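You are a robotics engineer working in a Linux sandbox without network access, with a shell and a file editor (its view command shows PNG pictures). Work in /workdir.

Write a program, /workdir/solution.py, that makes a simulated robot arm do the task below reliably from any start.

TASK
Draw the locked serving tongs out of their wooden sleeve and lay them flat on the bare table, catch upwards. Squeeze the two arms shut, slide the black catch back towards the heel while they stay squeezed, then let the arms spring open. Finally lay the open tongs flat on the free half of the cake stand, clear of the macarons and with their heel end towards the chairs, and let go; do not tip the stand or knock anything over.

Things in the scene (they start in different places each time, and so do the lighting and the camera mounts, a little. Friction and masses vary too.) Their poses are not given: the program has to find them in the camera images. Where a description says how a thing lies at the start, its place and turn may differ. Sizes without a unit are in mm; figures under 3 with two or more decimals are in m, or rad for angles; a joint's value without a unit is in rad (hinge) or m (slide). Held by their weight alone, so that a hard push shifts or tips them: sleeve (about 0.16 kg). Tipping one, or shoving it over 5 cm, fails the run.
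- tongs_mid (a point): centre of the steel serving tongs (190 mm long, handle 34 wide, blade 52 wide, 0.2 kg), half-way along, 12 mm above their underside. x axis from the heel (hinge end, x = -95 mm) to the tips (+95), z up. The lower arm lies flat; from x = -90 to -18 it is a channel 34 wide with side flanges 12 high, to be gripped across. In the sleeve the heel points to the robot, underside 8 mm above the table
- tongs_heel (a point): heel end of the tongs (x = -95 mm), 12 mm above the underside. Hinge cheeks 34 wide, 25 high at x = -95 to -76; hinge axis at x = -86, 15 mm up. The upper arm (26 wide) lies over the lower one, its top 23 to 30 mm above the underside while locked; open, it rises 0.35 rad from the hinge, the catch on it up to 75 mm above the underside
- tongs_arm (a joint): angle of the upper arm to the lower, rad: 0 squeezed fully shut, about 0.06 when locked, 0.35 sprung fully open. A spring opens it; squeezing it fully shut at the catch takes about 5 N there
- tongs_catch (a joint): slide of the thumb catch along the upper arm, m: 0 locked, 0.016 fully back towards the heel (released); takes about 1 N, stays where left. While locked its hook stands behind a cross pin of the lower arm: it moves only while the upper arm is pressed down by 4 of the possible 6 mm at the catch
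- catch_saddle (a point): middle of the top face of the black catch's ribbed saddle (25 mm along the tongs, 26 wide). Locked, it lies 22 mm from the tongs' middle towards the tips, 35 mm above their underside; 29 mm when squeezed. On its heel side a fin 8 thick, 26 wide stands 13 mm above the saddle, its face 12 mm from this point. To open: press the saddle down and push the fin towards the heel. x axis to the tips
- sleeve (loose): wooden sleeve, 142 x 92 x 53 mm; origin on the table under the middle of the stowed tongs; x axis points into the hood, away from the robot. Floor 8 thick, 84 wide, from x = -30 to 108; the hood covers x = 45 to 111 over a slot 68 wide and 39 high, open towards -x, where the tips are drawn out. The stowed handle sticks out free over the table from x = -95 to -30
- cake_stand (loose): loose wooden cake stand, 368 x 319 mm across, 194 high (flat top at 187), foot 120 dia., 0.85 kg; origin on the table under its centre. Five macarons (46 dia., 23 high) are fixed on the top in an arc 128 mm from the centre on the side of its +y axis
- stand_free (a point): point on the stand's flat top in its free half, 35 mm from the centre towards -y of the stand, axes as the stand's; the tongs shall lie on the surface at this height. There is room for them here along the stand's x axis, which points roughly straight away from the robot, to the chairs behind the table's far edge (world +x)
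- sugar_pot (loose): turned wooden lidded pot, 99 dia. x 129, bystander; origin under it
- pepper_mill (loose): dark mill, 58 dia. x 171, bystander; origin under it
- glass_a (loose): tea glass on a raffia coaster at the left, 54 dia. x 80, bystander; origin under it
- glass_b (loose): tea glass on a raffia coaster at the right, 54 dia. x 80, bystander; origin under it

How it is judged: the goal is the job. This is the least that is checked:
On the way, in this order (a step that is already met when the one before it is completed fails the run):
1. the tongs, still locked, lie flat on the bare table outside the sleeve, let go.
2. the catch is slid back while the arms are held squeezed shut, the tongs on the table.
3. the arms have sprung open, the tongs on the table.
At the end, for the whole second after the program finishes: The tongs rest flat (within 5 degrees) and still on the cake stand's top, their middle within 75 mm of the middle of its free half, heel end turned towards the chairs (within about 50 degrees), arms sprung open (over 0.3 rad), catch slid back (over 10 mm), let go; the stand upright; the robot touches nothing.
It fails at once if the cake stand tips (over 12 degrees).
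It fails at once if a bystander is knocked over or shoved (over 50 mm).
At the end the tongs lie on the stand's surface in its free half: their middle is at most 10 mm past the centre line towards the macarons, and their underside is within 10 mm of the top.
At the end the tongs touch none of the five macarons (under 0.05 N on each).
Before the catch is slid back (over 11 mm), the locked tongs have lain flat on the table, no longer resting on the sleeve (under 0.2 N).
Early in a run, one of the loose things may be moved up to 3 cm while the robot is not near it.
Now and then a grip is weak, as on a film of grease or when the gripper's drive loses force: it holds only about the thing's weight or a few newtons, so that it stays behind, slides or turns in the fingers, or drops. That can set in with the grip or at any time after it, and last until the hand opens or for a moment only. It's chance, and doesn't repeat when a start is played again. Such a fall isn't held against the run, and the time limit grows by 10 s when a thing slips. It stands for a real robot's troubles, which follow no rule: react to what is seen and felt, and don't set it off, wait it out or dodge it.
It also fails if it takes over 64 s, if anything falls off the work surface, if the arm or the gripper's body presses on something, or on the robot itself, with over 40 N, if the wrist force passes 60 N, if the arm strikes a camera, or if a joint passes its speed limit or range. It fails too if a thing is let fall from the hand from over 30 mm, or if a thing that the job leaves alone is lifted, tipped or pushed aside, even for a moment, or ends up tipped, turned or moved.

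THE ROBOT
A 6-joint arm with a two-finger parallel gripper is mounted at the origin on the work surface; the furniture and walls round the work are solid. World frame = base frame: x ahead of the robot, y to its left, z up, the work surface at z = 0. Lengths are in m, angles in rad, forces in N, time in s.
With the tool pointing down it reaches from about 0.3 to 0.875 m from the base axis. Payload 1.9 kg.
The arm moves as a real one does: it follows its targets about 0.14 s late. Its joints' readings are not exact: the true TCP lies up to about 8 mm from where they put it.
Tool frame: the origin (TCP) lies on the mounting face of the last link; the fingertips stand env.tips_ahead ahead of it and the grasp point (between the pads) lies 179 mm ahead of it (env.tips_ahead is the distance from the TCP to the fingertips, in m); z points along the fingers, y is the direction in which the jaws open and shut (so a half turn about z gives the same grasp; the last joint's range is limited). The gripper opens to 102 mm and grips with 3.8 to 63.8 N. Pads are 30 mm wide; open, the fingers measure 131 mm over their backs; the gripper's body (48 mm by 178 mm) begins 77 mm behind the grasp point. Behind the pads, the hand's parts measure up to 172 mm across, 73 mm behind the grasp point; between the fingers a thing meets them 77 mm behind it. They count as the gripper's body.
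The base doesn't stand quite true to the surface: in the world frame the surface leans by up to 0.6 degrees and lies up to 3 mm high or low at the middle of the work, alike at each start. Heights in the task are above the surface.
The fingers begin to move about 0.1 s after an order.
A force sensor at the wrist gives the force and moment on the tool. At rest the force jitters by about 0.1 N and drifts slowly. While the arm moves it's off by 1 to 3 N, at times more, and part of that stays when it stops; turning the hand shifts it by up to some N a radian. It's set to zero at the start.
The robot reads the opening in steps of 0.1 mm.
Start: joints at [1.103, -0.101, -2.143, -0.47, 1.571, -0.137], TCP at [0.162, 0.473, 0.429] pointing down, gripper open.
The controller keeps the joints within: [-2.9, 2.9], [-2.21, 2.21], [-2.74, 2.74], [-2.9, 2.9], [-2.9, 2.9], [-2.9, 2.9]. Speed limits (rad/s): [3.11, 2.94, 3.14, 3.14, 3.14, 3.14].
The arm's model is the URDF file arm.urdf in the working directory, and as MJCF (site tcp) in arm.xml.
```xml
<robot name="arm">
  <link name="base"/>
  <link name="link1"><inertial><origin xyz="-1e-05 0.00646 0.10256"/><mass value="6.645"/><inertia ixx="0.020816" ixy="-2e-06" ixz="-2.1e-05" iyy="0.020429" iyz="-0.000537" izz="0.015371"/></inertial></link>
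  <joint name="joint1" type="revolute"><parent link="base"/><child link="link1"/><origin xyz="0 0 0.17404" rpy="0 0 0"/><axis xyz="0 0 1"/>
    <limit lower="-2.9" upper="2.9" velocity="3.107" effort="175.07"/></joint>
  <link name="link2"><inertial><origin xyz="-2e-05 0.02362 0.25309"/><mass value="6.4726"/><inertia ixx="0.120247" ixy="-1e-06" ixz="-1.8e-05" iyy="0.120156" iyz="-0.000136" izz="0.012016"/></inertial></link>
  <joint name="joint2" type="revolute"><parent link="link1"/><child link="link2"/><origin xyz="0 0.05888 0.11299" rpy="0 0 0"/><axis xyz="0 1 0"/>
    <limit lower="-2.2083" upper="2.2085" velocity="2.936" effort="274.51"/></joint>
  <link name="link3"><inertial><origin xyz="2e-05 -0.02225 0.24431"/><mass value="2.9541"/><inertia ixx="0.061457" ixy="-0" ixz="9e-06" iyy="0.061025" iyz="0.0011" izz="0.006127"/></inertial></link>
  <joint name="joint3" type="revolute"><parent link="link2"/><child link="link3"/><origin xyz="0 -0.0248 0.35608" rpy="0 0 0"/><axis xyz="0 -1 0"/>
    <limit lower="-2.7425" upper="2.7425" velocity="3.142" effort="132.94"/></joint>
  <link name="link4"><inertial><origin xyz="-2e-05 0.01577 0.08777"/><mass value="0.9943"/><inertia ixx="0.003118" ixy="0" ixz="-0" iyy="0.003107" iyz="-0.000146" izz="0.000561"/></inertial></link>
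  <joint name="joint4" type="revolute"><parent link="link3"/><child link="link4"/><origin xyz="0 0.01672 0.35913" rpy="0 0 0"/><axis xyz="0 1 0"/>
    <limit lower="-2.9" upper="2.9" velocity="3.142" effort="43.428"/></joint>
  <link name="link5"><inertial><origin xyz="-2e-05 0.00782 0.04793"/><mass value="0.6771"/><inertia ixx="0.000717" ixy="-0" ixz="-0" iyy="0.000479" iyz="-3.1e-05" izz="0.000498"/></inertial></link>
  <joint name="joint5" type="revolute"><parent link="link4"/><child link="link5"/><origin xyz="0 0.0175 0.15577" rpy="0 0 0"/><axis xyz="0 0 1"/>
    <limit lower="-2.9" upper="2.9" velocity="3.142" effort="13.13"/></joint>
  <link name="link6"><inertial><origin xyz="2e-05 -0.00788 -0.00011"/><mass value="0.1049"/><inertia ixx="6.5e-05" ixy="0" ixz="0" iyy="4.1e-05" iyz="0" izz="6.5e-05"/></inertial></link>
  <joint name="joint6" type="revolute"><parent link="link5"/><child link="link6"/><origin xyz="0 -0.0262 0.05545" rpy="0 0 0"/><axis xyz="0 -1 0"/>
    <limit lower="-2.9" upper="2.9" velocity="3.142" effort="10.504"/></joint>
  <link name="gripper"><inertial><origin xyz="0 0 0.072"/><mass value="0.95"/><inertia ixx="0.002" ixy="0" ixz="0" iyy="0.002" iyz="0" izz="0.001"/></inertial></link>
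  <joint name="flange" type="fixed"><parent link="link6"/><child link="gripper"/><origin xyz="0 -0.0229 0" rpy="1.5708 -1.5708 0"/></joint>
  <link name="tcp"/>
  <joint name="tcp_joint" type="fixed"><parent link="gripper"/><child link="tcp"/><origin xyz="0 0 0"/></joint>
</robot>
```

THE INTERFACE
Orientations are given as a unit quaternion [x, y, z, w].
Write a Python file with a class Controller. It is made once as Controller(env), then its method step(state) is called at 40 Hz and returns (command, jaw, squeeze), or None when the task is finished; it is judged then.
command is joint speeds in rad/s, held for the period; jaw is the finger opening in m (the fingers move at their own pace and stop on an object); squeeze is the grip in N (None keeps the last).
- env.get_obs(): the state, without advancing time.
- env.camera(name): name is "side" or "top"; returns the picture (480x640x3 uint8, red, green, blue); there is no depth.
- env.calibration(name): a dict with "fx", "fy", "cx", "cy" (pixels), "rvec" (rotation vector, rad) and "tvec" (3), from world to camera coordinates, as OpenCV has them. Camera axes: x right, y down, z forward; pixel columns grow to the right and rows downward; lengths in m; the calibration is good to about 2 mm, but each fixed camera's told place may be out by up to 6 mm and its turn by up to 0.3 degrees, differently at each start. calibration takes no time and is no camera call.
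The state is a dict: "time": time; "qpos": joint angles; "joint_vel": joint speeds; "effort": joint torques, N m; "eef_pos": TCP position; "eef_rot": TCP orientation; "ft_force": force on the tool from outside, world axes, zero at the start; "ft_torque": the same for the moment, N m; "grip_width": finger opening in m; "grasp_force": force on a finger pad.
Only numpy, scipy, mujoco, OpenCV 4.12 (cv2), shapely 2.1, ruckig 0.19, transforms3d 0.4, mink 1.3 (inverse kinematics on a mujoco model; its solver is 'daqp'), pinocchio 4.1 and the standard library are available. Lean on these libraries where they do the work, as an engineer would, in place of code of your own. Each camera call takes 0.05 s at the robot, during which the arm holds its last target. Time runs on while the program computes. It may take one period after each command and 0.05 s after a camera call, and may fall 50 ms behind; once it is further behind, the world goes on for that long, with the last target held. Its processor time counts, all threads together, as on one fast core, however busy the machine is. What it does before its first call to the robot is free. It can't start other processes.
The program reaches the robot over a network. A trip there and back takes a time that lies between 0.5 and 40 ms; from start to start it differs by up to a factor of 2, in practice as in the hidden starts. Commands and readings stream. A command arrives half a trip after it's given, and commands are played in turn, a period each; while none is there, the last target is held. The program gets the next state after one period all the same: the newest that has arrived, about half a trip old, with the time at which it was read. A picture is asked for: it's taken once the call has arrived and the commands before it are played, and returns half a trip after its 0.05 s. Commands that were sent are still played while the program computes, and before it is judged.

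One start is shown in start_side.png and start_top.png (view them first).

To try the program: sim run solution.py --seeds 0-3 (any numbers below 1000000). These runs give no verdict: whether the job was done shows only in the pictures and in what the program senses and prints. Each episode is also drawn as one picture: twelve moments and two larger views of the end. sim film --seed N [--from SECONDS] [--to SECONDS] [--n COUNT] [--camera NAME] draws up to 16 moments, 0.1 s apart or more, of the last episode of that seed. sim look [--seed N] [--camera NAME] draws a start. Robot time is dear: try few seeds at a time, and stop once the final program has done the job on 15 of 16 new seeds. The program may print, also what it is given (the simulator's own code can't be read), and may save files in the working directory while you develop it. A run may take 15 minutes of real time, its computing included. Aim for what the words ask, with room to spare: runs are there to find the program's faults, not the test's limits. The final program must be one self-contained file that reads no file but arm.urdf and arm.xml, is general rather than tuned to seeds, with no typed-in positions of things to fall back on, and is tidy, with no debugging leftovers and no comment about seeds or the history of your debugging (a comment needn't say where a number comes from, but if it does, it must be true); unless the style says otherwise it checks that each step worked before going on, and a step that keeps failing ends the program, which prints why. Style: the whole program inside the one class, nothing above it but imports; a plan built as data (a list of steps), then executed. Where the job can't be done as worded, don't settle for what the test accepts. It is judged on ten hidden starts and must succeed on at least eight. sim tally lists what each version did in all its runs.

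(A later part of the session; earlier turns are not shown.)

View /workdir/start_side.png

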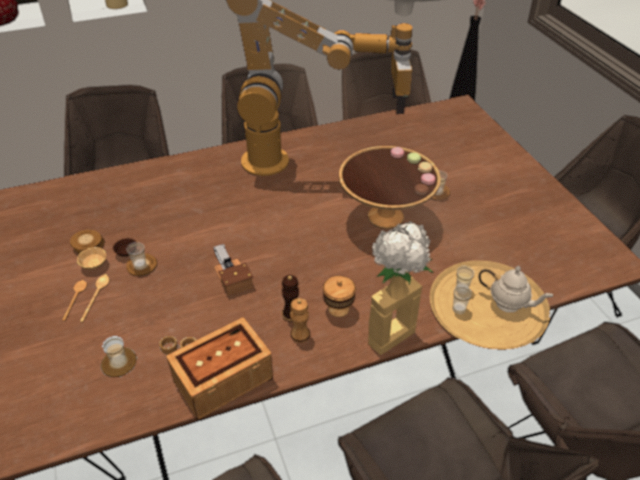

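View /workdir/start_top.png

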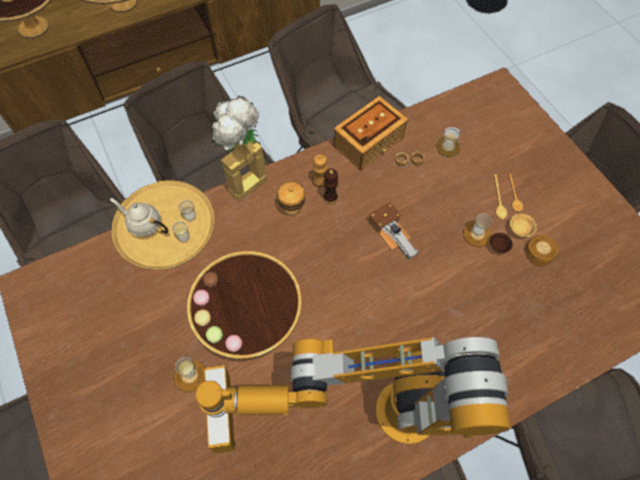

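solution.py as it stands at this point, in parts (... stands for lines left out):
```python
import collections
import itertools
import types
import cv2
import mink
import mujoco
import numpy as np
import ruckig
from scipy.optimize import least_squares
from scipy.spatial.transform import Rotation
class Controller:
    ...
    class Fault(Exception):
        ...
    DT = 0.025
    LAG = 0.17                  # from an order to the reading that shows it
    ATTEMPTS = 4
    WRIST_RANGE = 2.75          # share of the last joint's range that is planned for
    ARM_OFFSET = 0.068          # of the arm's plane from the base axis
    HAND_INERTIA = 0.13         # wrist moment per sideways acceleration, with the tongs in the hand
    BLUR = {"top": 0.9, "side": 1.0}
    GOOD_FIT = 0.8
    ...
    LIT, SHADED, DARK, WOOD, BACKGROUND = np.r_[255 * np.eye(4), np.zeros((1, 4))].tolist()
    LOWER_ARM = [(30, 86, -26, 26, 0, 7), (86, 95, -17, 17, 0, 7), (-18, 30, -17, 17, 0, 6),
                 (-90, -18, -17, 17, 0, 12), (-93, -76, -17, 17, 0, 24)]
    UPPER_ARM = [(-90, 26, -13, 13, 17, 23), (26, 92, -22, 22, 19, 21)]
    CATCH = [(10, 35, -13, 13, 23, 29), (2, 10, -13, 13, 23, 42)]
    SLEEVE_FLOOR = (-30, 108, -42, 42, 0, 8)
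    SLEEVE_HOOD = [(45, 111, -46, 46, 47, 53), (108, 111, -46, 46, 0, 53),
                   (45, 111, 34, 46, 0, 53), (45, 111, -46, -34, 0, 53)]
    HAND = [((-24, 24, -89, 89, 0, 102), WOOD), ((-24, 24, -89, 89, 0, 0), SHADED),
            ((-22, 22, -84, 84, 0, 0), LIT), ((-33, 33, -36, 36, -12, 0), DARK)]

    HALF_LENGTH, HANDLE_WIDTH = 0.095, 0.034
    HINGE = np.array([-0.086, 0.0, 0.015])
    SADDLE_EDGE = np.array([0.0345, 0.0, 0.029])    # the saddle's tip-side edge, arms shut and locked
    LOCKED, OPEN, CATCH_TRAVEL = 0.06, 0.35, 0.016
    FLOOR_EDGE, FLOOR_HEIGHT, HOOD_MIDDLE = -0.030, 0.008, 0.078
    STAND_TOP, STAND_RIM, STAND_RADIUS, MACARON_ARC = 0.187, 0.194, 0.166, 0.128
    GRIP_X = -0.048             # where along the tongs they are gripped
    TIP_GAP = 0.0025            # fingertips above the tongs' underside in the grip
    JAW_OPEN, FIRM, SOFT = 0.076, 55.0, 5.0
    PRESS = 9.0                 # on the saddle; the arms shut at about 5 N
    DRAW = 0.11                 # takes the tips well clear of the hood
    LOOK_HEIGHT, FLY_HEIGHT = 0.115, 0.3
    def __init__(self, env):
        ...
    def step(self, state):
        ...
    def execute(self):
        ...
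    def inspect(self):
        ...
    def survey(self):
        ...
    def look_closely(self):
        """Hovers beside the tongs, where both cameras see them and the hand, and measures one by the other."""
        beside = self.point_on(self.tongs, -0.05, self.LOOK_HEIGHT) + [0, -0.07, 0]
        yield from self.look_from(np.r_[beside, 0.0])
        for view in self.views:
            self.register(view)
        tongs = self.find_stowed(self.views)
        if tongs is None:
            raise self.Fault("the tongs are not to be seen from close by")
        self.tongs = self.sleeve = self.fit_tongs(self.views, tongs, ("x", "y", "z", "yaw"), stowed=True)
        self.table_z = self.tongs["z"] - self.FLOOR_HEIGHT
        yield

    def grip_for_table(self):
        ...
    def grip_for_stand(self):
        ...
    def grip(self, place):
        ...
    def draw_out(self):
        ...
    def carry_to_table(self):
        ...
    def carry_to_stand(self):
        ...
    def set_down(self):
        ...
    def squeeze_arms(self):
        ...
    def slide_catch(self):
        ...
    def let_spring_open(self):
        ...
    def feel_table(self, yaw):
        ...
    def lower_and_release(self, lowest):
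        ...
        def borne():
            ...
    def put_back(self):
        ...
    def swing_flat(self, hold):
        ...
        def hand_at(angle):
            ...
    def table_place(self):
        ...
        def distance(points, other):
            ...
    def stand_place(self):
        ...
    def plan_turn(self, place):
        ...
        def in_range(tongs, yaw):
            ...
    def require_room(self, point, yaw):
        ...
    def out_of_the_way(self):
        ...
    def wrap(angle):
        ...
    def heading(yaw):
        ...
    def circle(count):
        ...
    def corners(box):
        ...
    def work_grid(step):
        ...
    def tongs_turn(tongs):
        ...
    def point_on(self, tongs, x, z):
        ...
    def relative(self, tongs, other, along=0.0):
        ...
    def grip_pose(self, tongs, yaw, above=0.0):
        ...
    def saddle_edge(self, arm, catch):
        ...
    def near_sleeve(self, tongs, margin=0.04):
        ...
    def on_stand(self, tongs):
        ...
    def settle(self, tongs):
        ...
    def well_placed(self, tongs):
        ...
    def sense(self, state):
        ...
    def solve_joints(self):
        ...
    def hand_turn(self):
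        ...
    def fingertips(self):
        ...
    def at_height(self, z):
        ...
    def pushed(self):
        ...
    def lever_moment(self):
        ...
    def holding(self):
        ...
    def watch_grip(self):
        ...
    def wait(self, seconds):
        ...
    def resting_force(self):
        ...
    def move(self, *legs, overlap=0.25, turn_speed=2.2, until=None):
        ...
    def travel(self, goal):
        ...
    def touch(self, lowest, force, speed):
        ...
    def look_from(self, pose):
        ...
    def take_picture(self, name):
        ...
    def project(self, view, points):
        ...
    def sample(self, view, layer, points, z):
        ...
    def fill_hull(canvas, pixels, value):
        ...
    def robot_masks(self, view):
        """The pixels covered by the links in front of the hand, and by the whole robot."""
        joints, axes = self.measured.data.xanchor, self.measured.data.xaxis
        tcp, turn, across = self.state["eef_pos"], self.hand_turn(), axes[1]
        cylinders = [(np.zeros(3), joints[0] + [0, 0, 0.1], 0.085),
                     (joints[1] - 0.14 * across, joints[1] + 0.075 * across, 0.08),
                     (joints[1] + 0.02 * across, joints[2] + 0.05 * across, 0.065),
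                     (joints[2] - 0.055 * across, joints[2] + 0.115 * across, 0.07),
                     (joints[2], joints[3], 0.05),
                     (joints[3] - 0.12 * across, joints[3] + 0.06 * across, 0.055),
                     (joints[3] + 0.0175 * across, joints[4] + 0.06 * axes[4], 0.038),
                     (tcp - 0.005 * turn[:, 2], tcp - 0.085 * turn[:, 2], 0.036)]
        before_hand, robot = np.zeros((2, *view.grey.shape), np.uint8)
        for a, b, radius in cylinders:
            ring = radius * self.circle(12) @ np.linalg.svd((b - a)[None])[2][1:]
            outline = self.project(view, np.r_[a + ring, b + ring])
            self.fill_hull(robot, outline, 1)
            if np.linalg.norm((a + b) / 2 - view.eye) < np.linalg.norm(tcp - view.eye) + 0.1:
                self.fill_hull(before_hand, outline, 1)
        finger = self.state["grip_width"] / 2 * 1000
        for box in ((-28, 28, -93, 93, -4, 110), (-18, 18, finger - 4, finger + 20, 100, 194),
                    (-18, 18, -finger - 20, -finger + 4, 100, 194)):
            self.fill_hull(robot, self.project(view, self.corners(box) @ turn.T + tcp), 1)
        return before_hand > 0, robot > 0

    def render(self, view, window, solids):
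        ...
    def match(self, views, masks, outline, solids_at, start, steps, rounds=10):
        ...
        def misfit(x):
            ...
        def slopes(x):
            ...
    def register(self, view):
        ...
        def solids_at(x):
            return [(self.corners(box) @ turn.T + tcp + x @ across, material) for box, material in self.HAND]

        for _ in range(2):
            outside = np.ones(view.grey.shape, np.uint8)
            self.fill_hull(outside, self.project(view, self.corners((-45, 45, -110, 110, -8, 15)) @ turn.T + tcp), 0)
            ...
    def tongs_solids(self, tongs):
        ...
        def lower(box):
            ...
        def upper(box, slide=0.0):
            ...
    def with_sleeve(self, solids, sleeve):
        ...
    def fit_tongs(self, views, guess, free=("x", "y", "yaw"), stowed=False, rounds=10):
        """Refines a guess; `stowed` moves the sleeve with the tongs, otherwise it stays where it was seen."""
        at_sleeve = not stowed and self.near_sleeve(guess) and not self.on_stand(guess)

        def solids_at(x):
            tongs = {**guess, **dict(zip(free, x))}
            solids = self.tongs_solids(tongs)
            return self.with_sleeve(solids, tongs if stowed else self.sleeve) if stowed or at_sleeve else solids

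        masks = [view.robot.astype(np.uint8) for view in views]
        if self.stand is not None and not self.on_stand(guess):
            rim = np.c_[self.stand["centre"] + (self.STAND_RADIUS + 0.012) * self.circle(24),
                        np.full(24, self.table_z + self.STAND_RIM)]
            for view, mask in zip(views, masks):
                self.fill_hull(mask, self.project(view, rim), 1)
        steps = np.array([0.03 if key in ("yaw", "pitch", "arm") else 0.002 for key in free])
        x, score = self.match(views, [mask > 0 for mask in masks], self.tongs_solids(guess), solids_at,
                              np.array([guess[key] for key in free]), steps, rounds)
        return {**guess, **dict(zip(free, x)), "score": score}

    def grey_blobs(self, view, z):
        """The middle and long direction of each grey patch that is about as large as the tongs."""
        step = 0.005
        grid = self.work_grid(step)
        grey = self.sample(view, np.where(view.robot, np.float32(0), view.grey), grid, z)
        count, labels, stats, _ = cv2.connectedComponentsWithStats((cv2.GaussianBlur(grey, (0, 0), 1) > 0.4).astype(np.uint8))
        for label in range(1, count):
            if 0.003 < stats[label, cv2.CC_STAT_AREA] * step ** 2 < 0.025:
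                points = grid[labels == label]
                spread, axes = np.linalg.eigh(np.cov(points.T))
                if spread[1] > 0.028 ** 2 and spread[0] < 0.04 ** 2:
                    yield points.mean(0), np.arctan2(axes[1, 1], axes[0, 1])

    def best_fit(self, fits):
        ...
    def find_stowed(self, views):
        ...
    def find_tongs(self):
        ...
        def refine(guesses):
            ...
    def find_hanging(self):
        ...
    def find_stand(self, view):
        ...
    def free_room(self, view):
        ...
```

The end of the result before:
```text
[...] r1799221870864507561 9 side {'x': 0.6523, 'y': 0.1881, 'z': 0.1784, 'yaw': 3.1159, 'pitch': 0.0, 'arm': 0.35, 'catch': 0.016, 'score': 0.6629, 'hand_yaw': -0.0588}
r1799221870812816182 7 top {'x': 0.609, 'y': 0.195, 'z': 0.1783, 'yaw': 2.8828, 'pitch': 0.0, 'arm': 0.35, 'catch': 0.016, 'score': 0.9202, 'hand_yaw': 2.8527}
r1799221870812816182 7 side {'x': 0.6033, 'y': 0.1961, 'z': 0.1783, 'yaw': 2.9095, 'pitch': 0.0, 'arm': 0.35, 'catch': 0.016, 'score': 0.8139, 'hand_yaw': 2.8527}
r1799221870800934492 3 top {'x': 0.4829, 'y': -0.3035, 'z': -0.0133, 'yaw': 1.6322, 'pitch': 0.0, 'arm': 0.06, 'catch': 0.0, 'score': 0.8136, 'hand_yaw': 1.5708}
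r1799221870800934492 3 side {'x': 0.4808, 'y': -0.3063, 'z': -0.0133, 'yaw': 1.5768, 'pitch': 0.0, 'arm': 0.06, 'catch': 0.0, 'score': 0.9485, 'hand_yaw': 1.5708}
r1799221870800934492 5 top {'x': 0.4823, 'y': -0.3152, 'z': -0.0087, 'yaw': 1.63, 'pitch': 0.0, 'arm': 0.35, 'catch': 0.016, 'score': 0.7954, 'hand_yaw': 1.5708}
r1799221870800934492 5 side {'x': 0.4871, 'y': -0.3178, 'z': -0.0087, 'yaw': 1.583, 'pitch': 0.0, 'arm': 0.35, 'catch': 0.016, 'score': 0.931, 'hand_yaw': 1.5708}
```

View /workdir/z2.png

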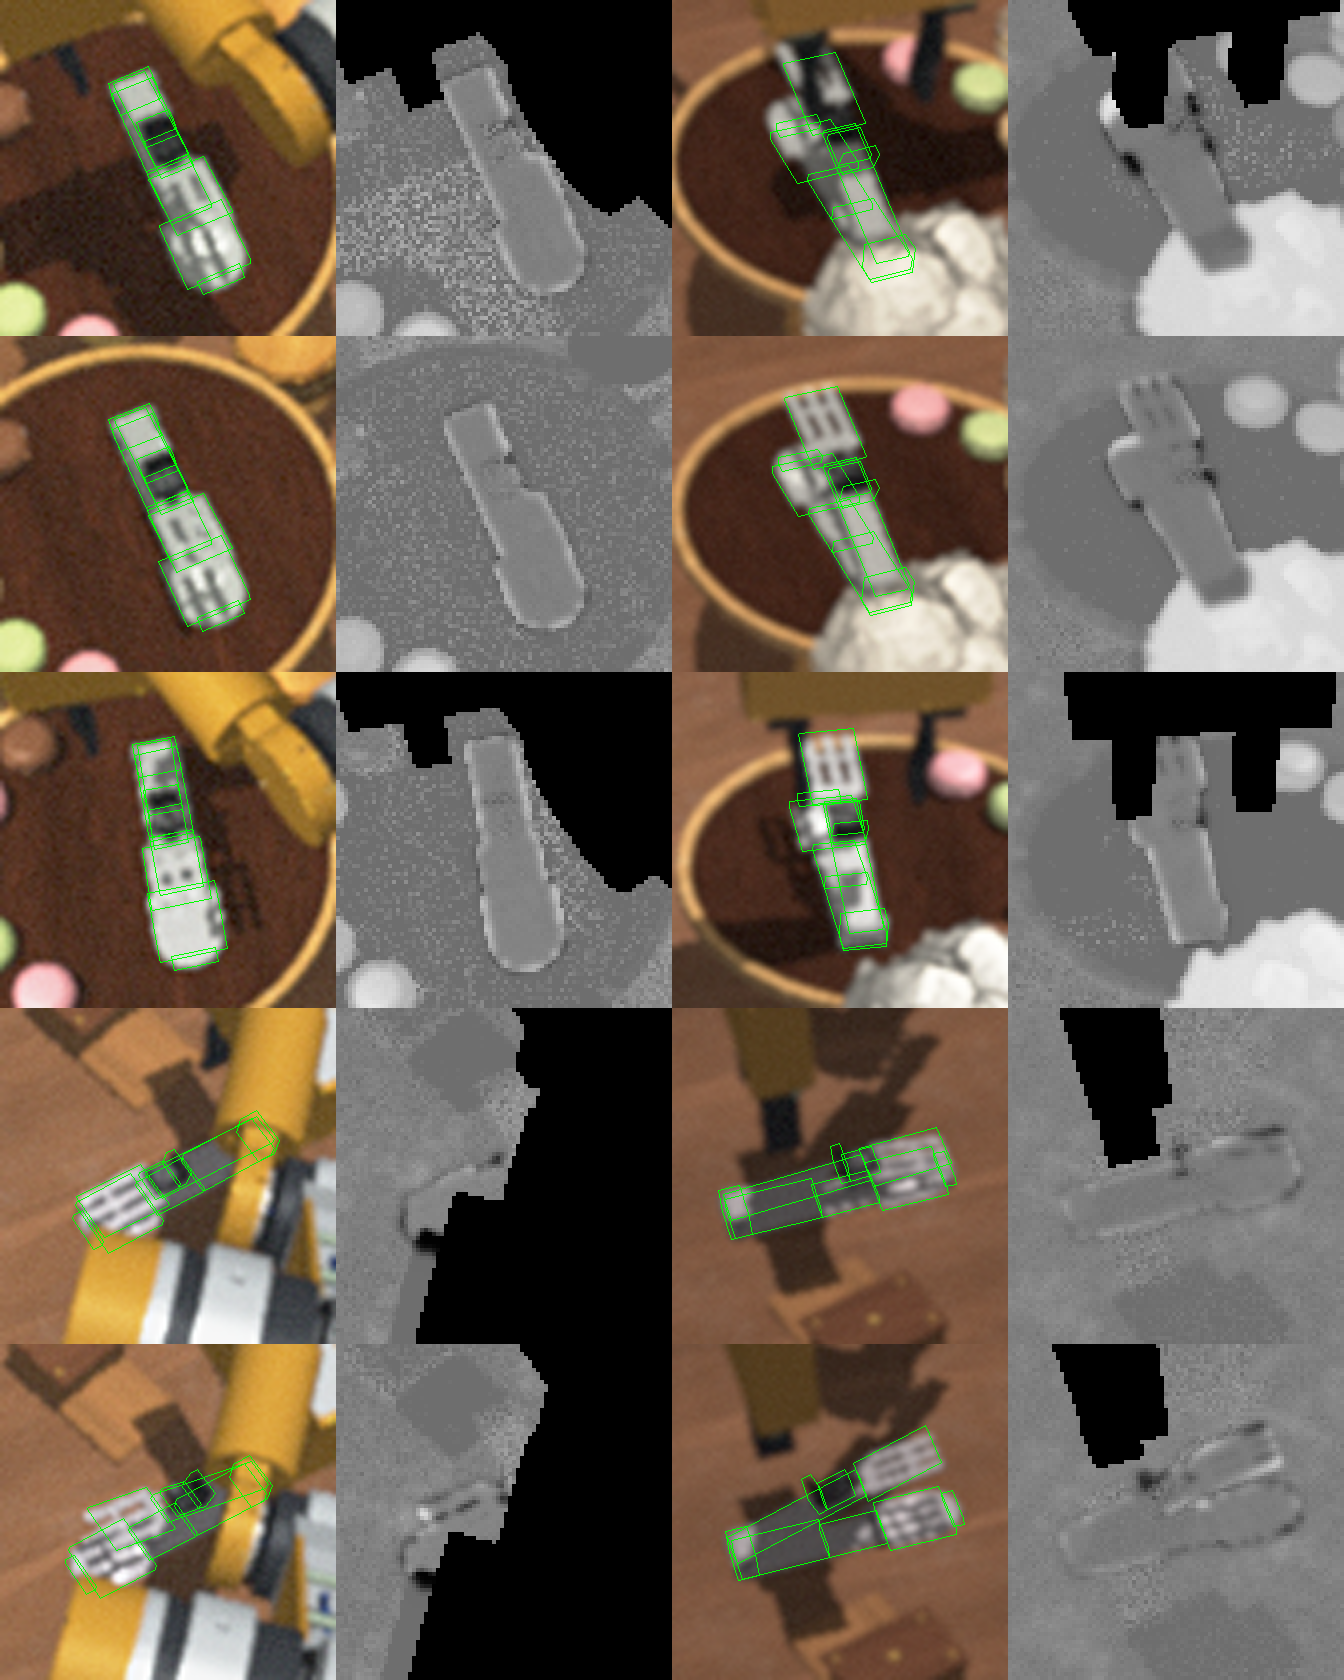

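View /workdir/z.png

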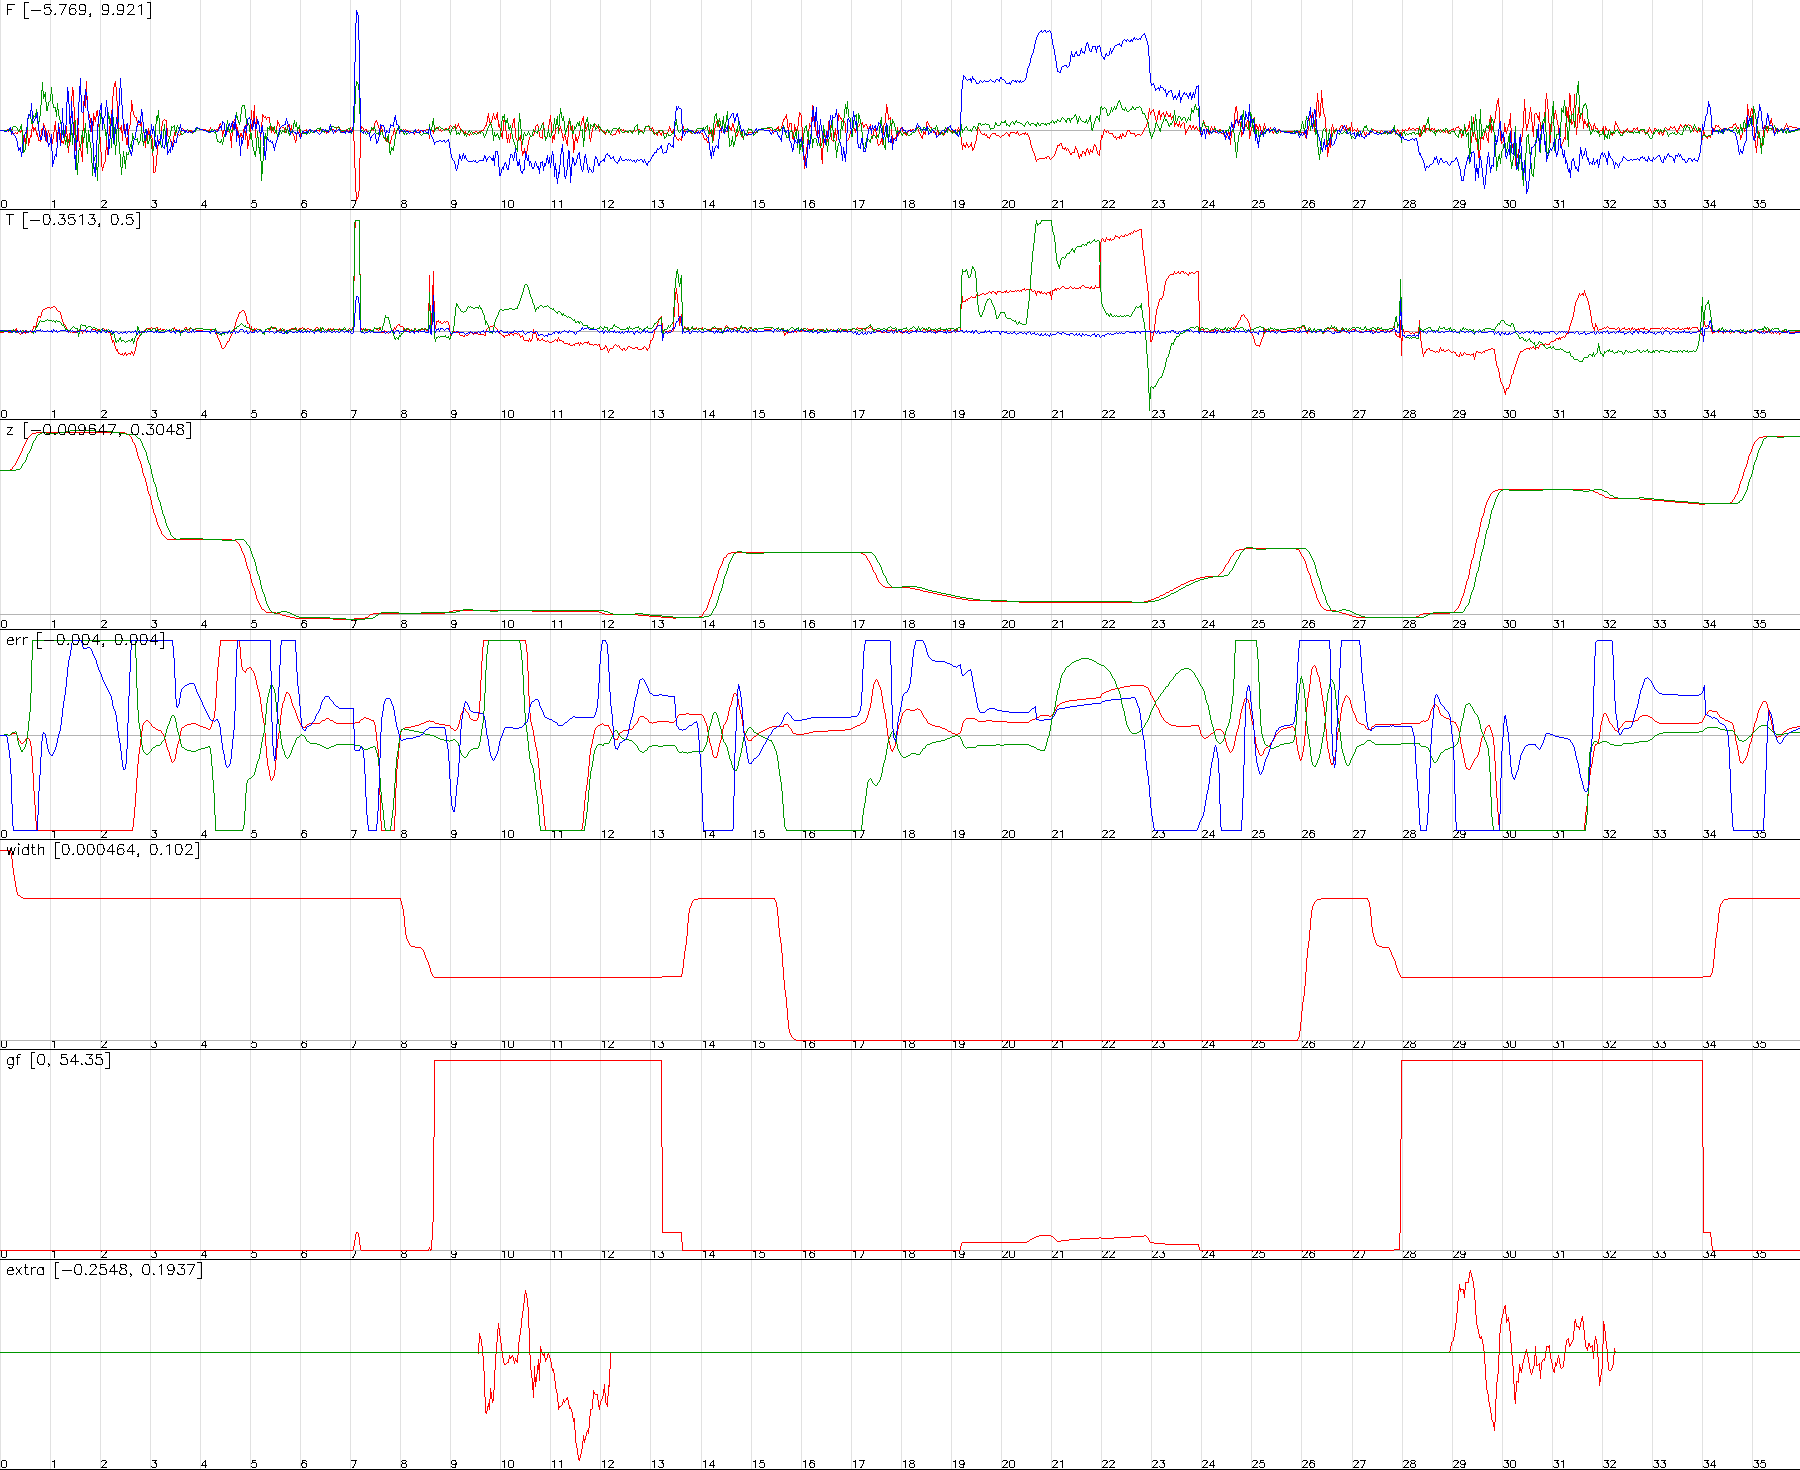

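```bash
cd /workdir; python - <<'E'
s=open('solution.py').read()
s=s.replace('''    HAND = [((-24, 24, -89, 89, 0, 102), WOOD), ((-24, 24, -89, 89, 0, 0), SHADED),
            ((-22, 22, -84, 84, 0, 0), LIT), ((-33, 33, -36, 36, -12, 0), DARK)]''','''    HAND = [((-24, 24, -89, 89, -3, 102), WOOD), ((-24, 24, -89, 89, -3, -3), SHADED),
            ((-22, 22, -84, 84, -3, -3), LIT), ((-33, 33, -36, 36, -15, -3), DARK)]''')
s=s.replace("(-45, 45, -110, 110, -8, 15)","(-45, 45, -110, 110, -11, 12)").replace("(-28, 28, -93, 93, -4, 110)","(-28, 28, -93, 93, -6, 110)")
s=s.replace("(joints[2] - 0.055 * across, joints[2] + 0.115 * across, 0.07)","(joints[2] - 0.055 * across, joints[2] + 0.125 * across, 0.07)")
a=s.index("        masks = [view.robot.astype(np.uint8) for");b=s.index("        steps = np.array([0.03 if")
s=s[:a]+'''        views, masks = self.clear_views(views, guess)
'''+s[b:]
s=s.replace("self.match(views, [mask > 0 for mask in masks], self.tongs","self.match(views, masks, self.tongs")
s=s.replace('''    def grey_blobs(''','''    def clear_views(self, views, tongs):
        """The views that show most of the tongs, each with the pixels that the robot or the stand hides.

        On the stand only the top view counts: from the side, white flowers can stand in front.
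        """
        if self.stand is not None and self.on_stand(tongs) and len(views) > 1:
            views = [view for view in views if view.name == "top"]
        axis = np.linspace(self.point_on(tongs, -self.HALF_LENGTH, 0.015), self.point_on(tongs, self.HALF_LENGTH, 0.015), 20)
        rated = []
        for view in views:
            mask = view.robot.astype(np.uint8)
            if self.sleeve is not None and not self.on_stand(tongs):
                rim = self.stand["centre"] + (self.STAND_RADIUS + 0.012) * self.circle(24)
                self.fill_hull(mask, self.project(view, np.c_[rim, np.full(24, self.table_z + self.STAND_RIM)]), 1)
            hidden = cv2.remap(mask, np.float32(self.project(view, axis)[None]), None, cv2.INTER_NEAREST).mean()
            rated.append((hidden, view, mask > 0))
        least = min(hidden for hidden, *_ in rated)
        return zip(*[(view, mask) for hidden, view, mask in rated if hidden < least + 0.12])

    def grey_blobs(''')
s=s.replace('''        self.tongs = self.sleeve = self.fit_tongs(self.views, tongs, ("x", "y", "z", "yaw"), stowed=True)
''','''        stereo = len(next(self.clear_views(self.views, tongs))) > 1
        self.tongs = self.sleeve = self.fit_tongs(self.views, tongs, ("x", "y", "yaw") + ("z",) * stereo, stowed=True)
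''')
open('solution.py','w').write(s)
E
cat solution.py devtail.py > dev.py; sim run dev.py --seeds 5-12 | grep -v "reg \|picture"
```

```text
seed 5: ran (38.31 s, 0.4 s of it while the program computed)
  peaks (forces smoothed over 0.04 s; joint_speed as a share of its limit): {'wrist_N': 9.92, 'joint_speed': 0.63}
  printed:
    3.9 s, find the tongs and the stand: the tongs are stowed
       8.60 table -0.0057 (stereo -0.0033) x=0.501 y=-0.1444 z=0.0023 yaw=-0.172 pitch=0.0 arm=0.06 catch=0.0 score=0.9372
       10.93 load 0.080 stand centre=[0.59  0.165] yaw=-0.509
       16.77 down True 0.0011 worst turn -0.23
       18.05 found x=0.3825 y=-0.1394 z=-0.0057 yaw=1.5438 pitch=0.0 arm=0.06 catch=0.0 score=0.9546 hand_yaw=1.5708 | off [-0.0094 -0.0025 -0.027 ]
    18.2 s, draw the tongs out and lay them on the table: the tongs are locked
       22.12 shut: table -0.0063 (was -0.0057)
       26.99 found x=0.3812 y=-0.1484 z=-0.0063 yaw=1.5459 pitch=0.0 arm=0.35 catch=0.016 score=0.9211 hand_yaw=1.5708 | off [-0.002  0.001  0.002]
    27.2 s, unlock the tongs: the tongs are open
       30.30 load 0.080 stand centre=[0.57  0.175] yaw=-0.5001
       35.55 down True 0.0014 worst turn -0.22
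       36.83 found x=0.5546 y=0.1404 z=0.1807 yaw=2.7586 pitch=0.0 arm=0.35 catch=0.016 score=0.9176 hand_yaw=2.7416 | off [-0.0033 -0.002   0.017 ]
    37.0 s, lay the tongs on the stand: the tongs are served
    /workdir/runs/r1799221981095419824.pkl
seed 6: ran (39.69 s, 0.31 s of it while the program computed)
  peaks (forces smoothed over 0.04 s; joint_speed as a share of its limit): {'wrist_N': 8.91, 'joint_speed': 0.73}
  printed:
    3.8 s, find the tongs and the stand: the tongs are stowed
       8.41 table -0.0072 (stereo -0.0054) x=0.6504 y=-0.162 z=0.0008 yaw=-0.2415 pitch=0.0 arm=0.06 catch=0.0 score=0.9405
       10.73 load 0.102 stand centre=[0.55  0.315] yaw=0.0216
       16.53 down True 0.0016 worst turn -0.20
       17.81 found x=0.5352 y=-0.1467 z=-0.0072 yaw=1.5526 pitch=0.0 arm=0.06 catch=0.0 score=0.9607 hand_yaw=1.5708 | off [-0.0067 -0.0052 -0.0182]
    18.0 s, draw the tongs out and lay them on the table: the tongs are locked
       23.36 shut: table -0.0076 (was -0.0072)
       28.26 found x=0.5349 y=-0.1575 z=-0.0076 yaw=1.5622 pitch=0.0 arm=0.35 catch=0.016 score=0.9426 hand_yaw=1.5708 | off [-0.0038  0.0001  0.0096]
    28.4 s, unlock the tongs: the tongs are open
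       31.57 load 0.099 stand centre=[0.55  0.315] yaw=0.0425
       36.92 down True 0.0038 worst turn -0.18
       38.20 found x=0.5509 y=0.2777 z=0.1794 yaw=3.2108 pitch=0.0 arm=0.35 catch=0.016 score=0.9212 hand_yaw=0.0425 | off [ 0.0006 -0.0027  0.0267]
    38.3 s, lay the tongs on the stand: the tongs are served
    /workdir/runs/r1799221981232486757.pkl
seed 7: ran (41.18 s, 0.42 s of it while the program computed)
  peaks (forces smoothed over 0.04 s; joint_speed as a share of its limit): {'wrist_N': 10.25, 'joint_speed': 0.73}
  printed:
    3.4 s, find the tongs and the stand: the tongs are stowed
       9.15 table -0.0066 (stereo 0.0000) x=0.4913 y=-0.241 z=0.0014 yaw=-0.0393 pitch=0.0 arm=0.06 catch=0.0 score=0.9258
       11.45 load 0.084 stand centre=[0.535 0.345] yaw=0.4383
       17.93 down True -0.0033 worst turn -0.25
       19.20 found x=0.3712 y=-0.2469 z=-0.0066 yaw=1.572 pitch=0.0 arm=0.06 catch=0.0 score=0.9568 hand_yaw=1.5708 | off [-0.0069 -0.0012  0.0012]
    19.4 s, draw the tongs out and lay them on the table: the tongs are locked
       24.68 shut: table -0.0072 (was -0.0066)
       29.56 found x=0.3711 y=-0.256 z=-0.0072 yaw=1.5742 pitch=0.0 arm=0.35 catch=0.016 score=0.933 hand_yaw=1.5708 | off [-0.0021  0.0001  0.0022]
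    29.8 s, unlock the tongs: the tongs are open
       32.88 load 0.080 stand centre=[0.53  0.345] yaw=0.4519
       38.38 down True 0.0055 worst turn -0.19
       39.65 found x=0.5475 y=0.3132 z=0.1798 yaw=3.5372 pitch=0.0 arm=0.35 catch=0.016 score=0.8857 hand_yaw=0.4 | off [-0.0017 -0.0039 -0.0044]
    39.8 s, lay the tongs on the stand: the tongs are served
    /workdir/runs/r1799221981090514374.pkl
seed 8: ran (38.8 s, 0.32 s of it while the program computed)
  peaks (forces smoothed over 0.04 s; joint_speed as a share of its limit): {'wrist_N': 11.47, 'joint_speed': 0.73}
  printed:
    3.7 s, find the tongs and the stand: the tongs are stowed
       7.99 table -0.0060 (stereo -0.0054) x=0.5555 y=-0.1127 z=0.002 yaw=0.1509 pitch=0.0 arm=0.06 catch=0.0 score=0.9409
       10.32 load 0.080 stand centre=[0.58 0.18] yaw=-0.1676
       15.69 down True 0.0027 worst turn -0.22
       16.97 found x=0.433 y=-0.1595 z=-0.006 yaw=1.5539 pitch=0.0 arm=0.06 catch=0.0 score=0.9564 hand_yaw=1.5708 | off [-0.0095 -0.003  -0.0169]
    17.2 s, draw the tongs out and lay them on the table: the tongs are locked
       22.53 shut: table -0.0069 (was -0.0060)
       27.41 found x=0.4314 y=-0.1697 z=-0.0069 yaw=1.5591 pitch=0.0 arm=0.35 catch=0.016 score=0.9394 hand_yaw=1.5708 | off [-0.0032  0.0014  0.0051]
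    27.6 s, unlock the tongs: the tongs are open
       30.74 load 0.080 stand centre=[0.585 0.18 ] yaw=-0.1497
       36.04 down True 0.0021 worst turn -0.22
       37.32 found x=0.5791 y=0.1425 z=0.1801 yaw=3.0057 pitch=0.0 arm=0.35 catch=0.016 score=0.9155 hand_yaw=-0.1497 | off [ 0.0002 -0.0021  0.0138]
    37.4 s, lay the tongs on the stand: the tongs are served
    /workdir/runs/r1799221981320154525.pkl
seed 9: ran (40.97 s, 0.31 s of it while the program computed)
  peaks (forces smoothed over 0.04 s; joint_speed as a share of its limit): {'wrist_N': 12.45, 'joint_speed': 0.72}
  printed:
    3.5 s, find the tongs and the stand: the tongs are stowed
       9.51 table -0.0075 (stereo 0.0000) x=0.5202 y=-0.2915 z=0.0005 yaw=0.192 pitch=0.0 arm=0.06 catch=0.0 score=0.9405
       11.76 load 0.091 stand centre=[0.66 0.18] yaw=0.4338
       18.03 down True -0.0031 worst turn -0.86
       19.31 found x=0.4105 y=-0.2771 z=-0.0075 yaw=1.5631 pitch=0.0 arm=0.06 catch=0.0 score=0.9625 hand_yaw=1.5708 | off [-0.0071 -0.0005 -0.0077]
    19.4 s, draw the tongs out and lay them on the table: the tongs are locked
       24.77 shut: table -0.0079 (was -0.0075)
       29.67 found x=0.4105 y=-0.2863 z=-0.0079 yaw=1.5741 pitch=0.0 arm=0.35 catch=0.016 score=0.9473 hand_yaw=1.5708 | off [-0.0022 -0.0001  0.0111]
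    29.9 s, unlock the tongs: the tongs are open
       32.98 load 0.084 stand centre=[0.655 0.18 ] yaw=0.4305
       38.21 down True 0.0053 worst turn -0.17
       39.48 found x=0.6747 y=0.1455 z=0.1791 yaw=3.5217 pitch=0.0 arm=0.35 catch=0.016 score=0.9451 hand_yaw=0.4 | off [-0.0035 -0.0005 -0.0199]
    39.6 s, lay the tongs on the stand: the tongs are served
    /workdir/runs/r1799222030296291577.pkl
seed 10: ran (39.34 s, 0.36 s of it while the program computed)
  peaks (forces smoothed over 0.04 s; joint_speed as a share of its limit): {'wrist_N': 10.89, 'joint_speed': 0.72}
  printed:
    3.9 s, find the tongs and the stand: the tongs are stowed
       8.41 table -0.0073 (stereo -0.0058) x=0.6267 y=-0.1934 z=0.0007 yaw=0.0982 pitch=0.0 arm=0.06 catch=0.0 score=0.9307
       10.73 load 0.084 stand centre=[0.52 0.11] yaw=0.0688
       16.36 down True 0.0013 worst turn -0.26
       17.63 found x=0.502 y=-0.2575 z=-0.0073 yaw=1.5575 pitch=0.0 arm=0.06 catch=0.0 score=0.9513 hand_yaw=1.5708 | off [-0.0075 -0.002  -0.0133]
    17.8 s, draw the tongs out and lay them on the table: the tongs are locked
       23.18 shut: table -0.0084 (was -0.0073)
       28.07 found x=0.5019 y=-0.2674 z=-0.0084 yaw=1.5597 pitch=0.0 arm=0.35 catch=0.016 score=0.9175 hand_yaw=1.5708 | off [-0.0029 -0.0001  0.0021]
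    28.3 s, unlock the tongs: the tongs are open
       31.39 load 0.088 stand centre=[0.525 0.105] yaw=0.0809
       36.57 down True 0.0039 worst turn -0.24
       37.84 found x=0.5305 y=0.0659 z=0.1786 yaw=3.2285 pitch=0.0 arm=0.35 catch=0.016 score=0.9366 hand_yaw=0.0809 | off [-0.0024 -0.0006  0.0061]
    38.0 s, lay the tongs on the stand: the tongs are served
    /workdir/runs/r1799222032995640358.pkl
seed 11: ran (42.26 s, 0.42 s of it while the program computed)
  peaks (forces smoothed over 0.04 s; joint_speed as a share of its limit): {'wrist_N': 9.47, 'joint_speed': 0.71}
  printed:
    3.5 s, find the tongs and the stand: the tongs are stowed
       9.57 table -0.0069 (stereo 0.0000) x=0.4417 y=-0.3021 z=0.0011 yaw=-0.6425 pitch=0.0 arm=0.06 catch=0.0 score=0.9394
       11.82 load 0.098 stand centre=[0.505 0.395] yaw=0.119
       18.27 down True -0.0013 worst turn -0.23
       19.55 found x=0.3337 y=-0.2573 z=-0.0069 yaw=1.5642 pitch=0.0 arm=0.06 catch=0.0 score=0.9691 hand_yaw=1.5708 | off [-0.0073 -0.0037 -0.0066]
    19.7 s, draw the tongs out and lay them on the table: the tongs are locked
       23.69 shut: table -0.0071 (was -0.0069)
       28.57 found x=0.3335 y=-0.2673 z=-0.0071 yaw=1.57 pitch=0.0 arm=0.35 catch=0.016 score=0.944 hand_yaw=1.5708 | off [-0.003   0.0002  0.0058]
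    28.8 s, unlock the tongs: the tongs are open
       33.65 load 0.093 stand centre=[0.515 0.4  ] yaw=0.1175
       39.50 down True 0.0039 worst turn -0.21
       40.77 found x=0.5177 y=0.364 z=0.1799 yaw=3.2795 pitch=0.0 arm=0.35 catch=0.016 score=0.9272 hand_yaw=0.1175 | off [ 0.0015 -0.0039  0.0203]
    40.9 s, lay the tongs on the stand: the tongs are served
    /workdir/runs/r1799222035717820173.pkl
seed 12: ran (39.06 s, 0.25 s of it while the program computed)
  peaks (forces smoothed over 0.04 s; joint_speed as a share of its limit): {'wrist_N': 12.48, 'joint_speed': 0.72}
  printed:
    3.3 s, find the tongs and the stand: the tongs are stowed
       7.80 table -0.0069 (stereo -0.0055) x=0.5121 y=-0.2546 z=0.0011 yaw=-0.1404 pitch=0.0 arm=0.06 catch=0.0 score=0.9442
       10.12 load 0.080 stand centre=[0.58 0.24] yaw=-0.1737
       15.80 down True 0.0019 worst turn -0.20
       17.07 found x=0.3914 y=-0.2483 z=-0.0069 yaw=1.5509 pitch=0.0 arm=0.06 catch=0.0 score=0.9641 hand_yaw=1.5708 | off [-0.0083 -0.0014 -0.0199]
    17.3 s, draw the tongs out and lay them on the table: the tongs are locked
       22.61 shut: table -0.0074 (was -0.0069)
       27.51 found x=0.3907 y=-0.2578 z=-0.0074 yaw=1.5577 pitch=0.0 arm=0.35 catch=0.016 score=0.936 hand_yaw=1.5708 | off [-0.0025  0.0005  0.0068]
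    27.7 s, unlock the tongs: the tongs are open
       30.81 load 0.080 stand centre=[0.585 0.235] yaw=-0.1646
       36.31 down True 0.0030 worst turn -0.18
       37.58 found x=0.5826 y=0.1987 z=0.1796 yaw=2.9876 pitch=0.0 arm=0.35 catch=0.016 score=0.9235 hand_yaw=-0.1646 | off [-0.0036 -0.0038  0.0106]
    37.7 s, lay the tongs on the stand: the tongs are served
    /workdir/runs/r1799222042008409308.pkl
8 run
```

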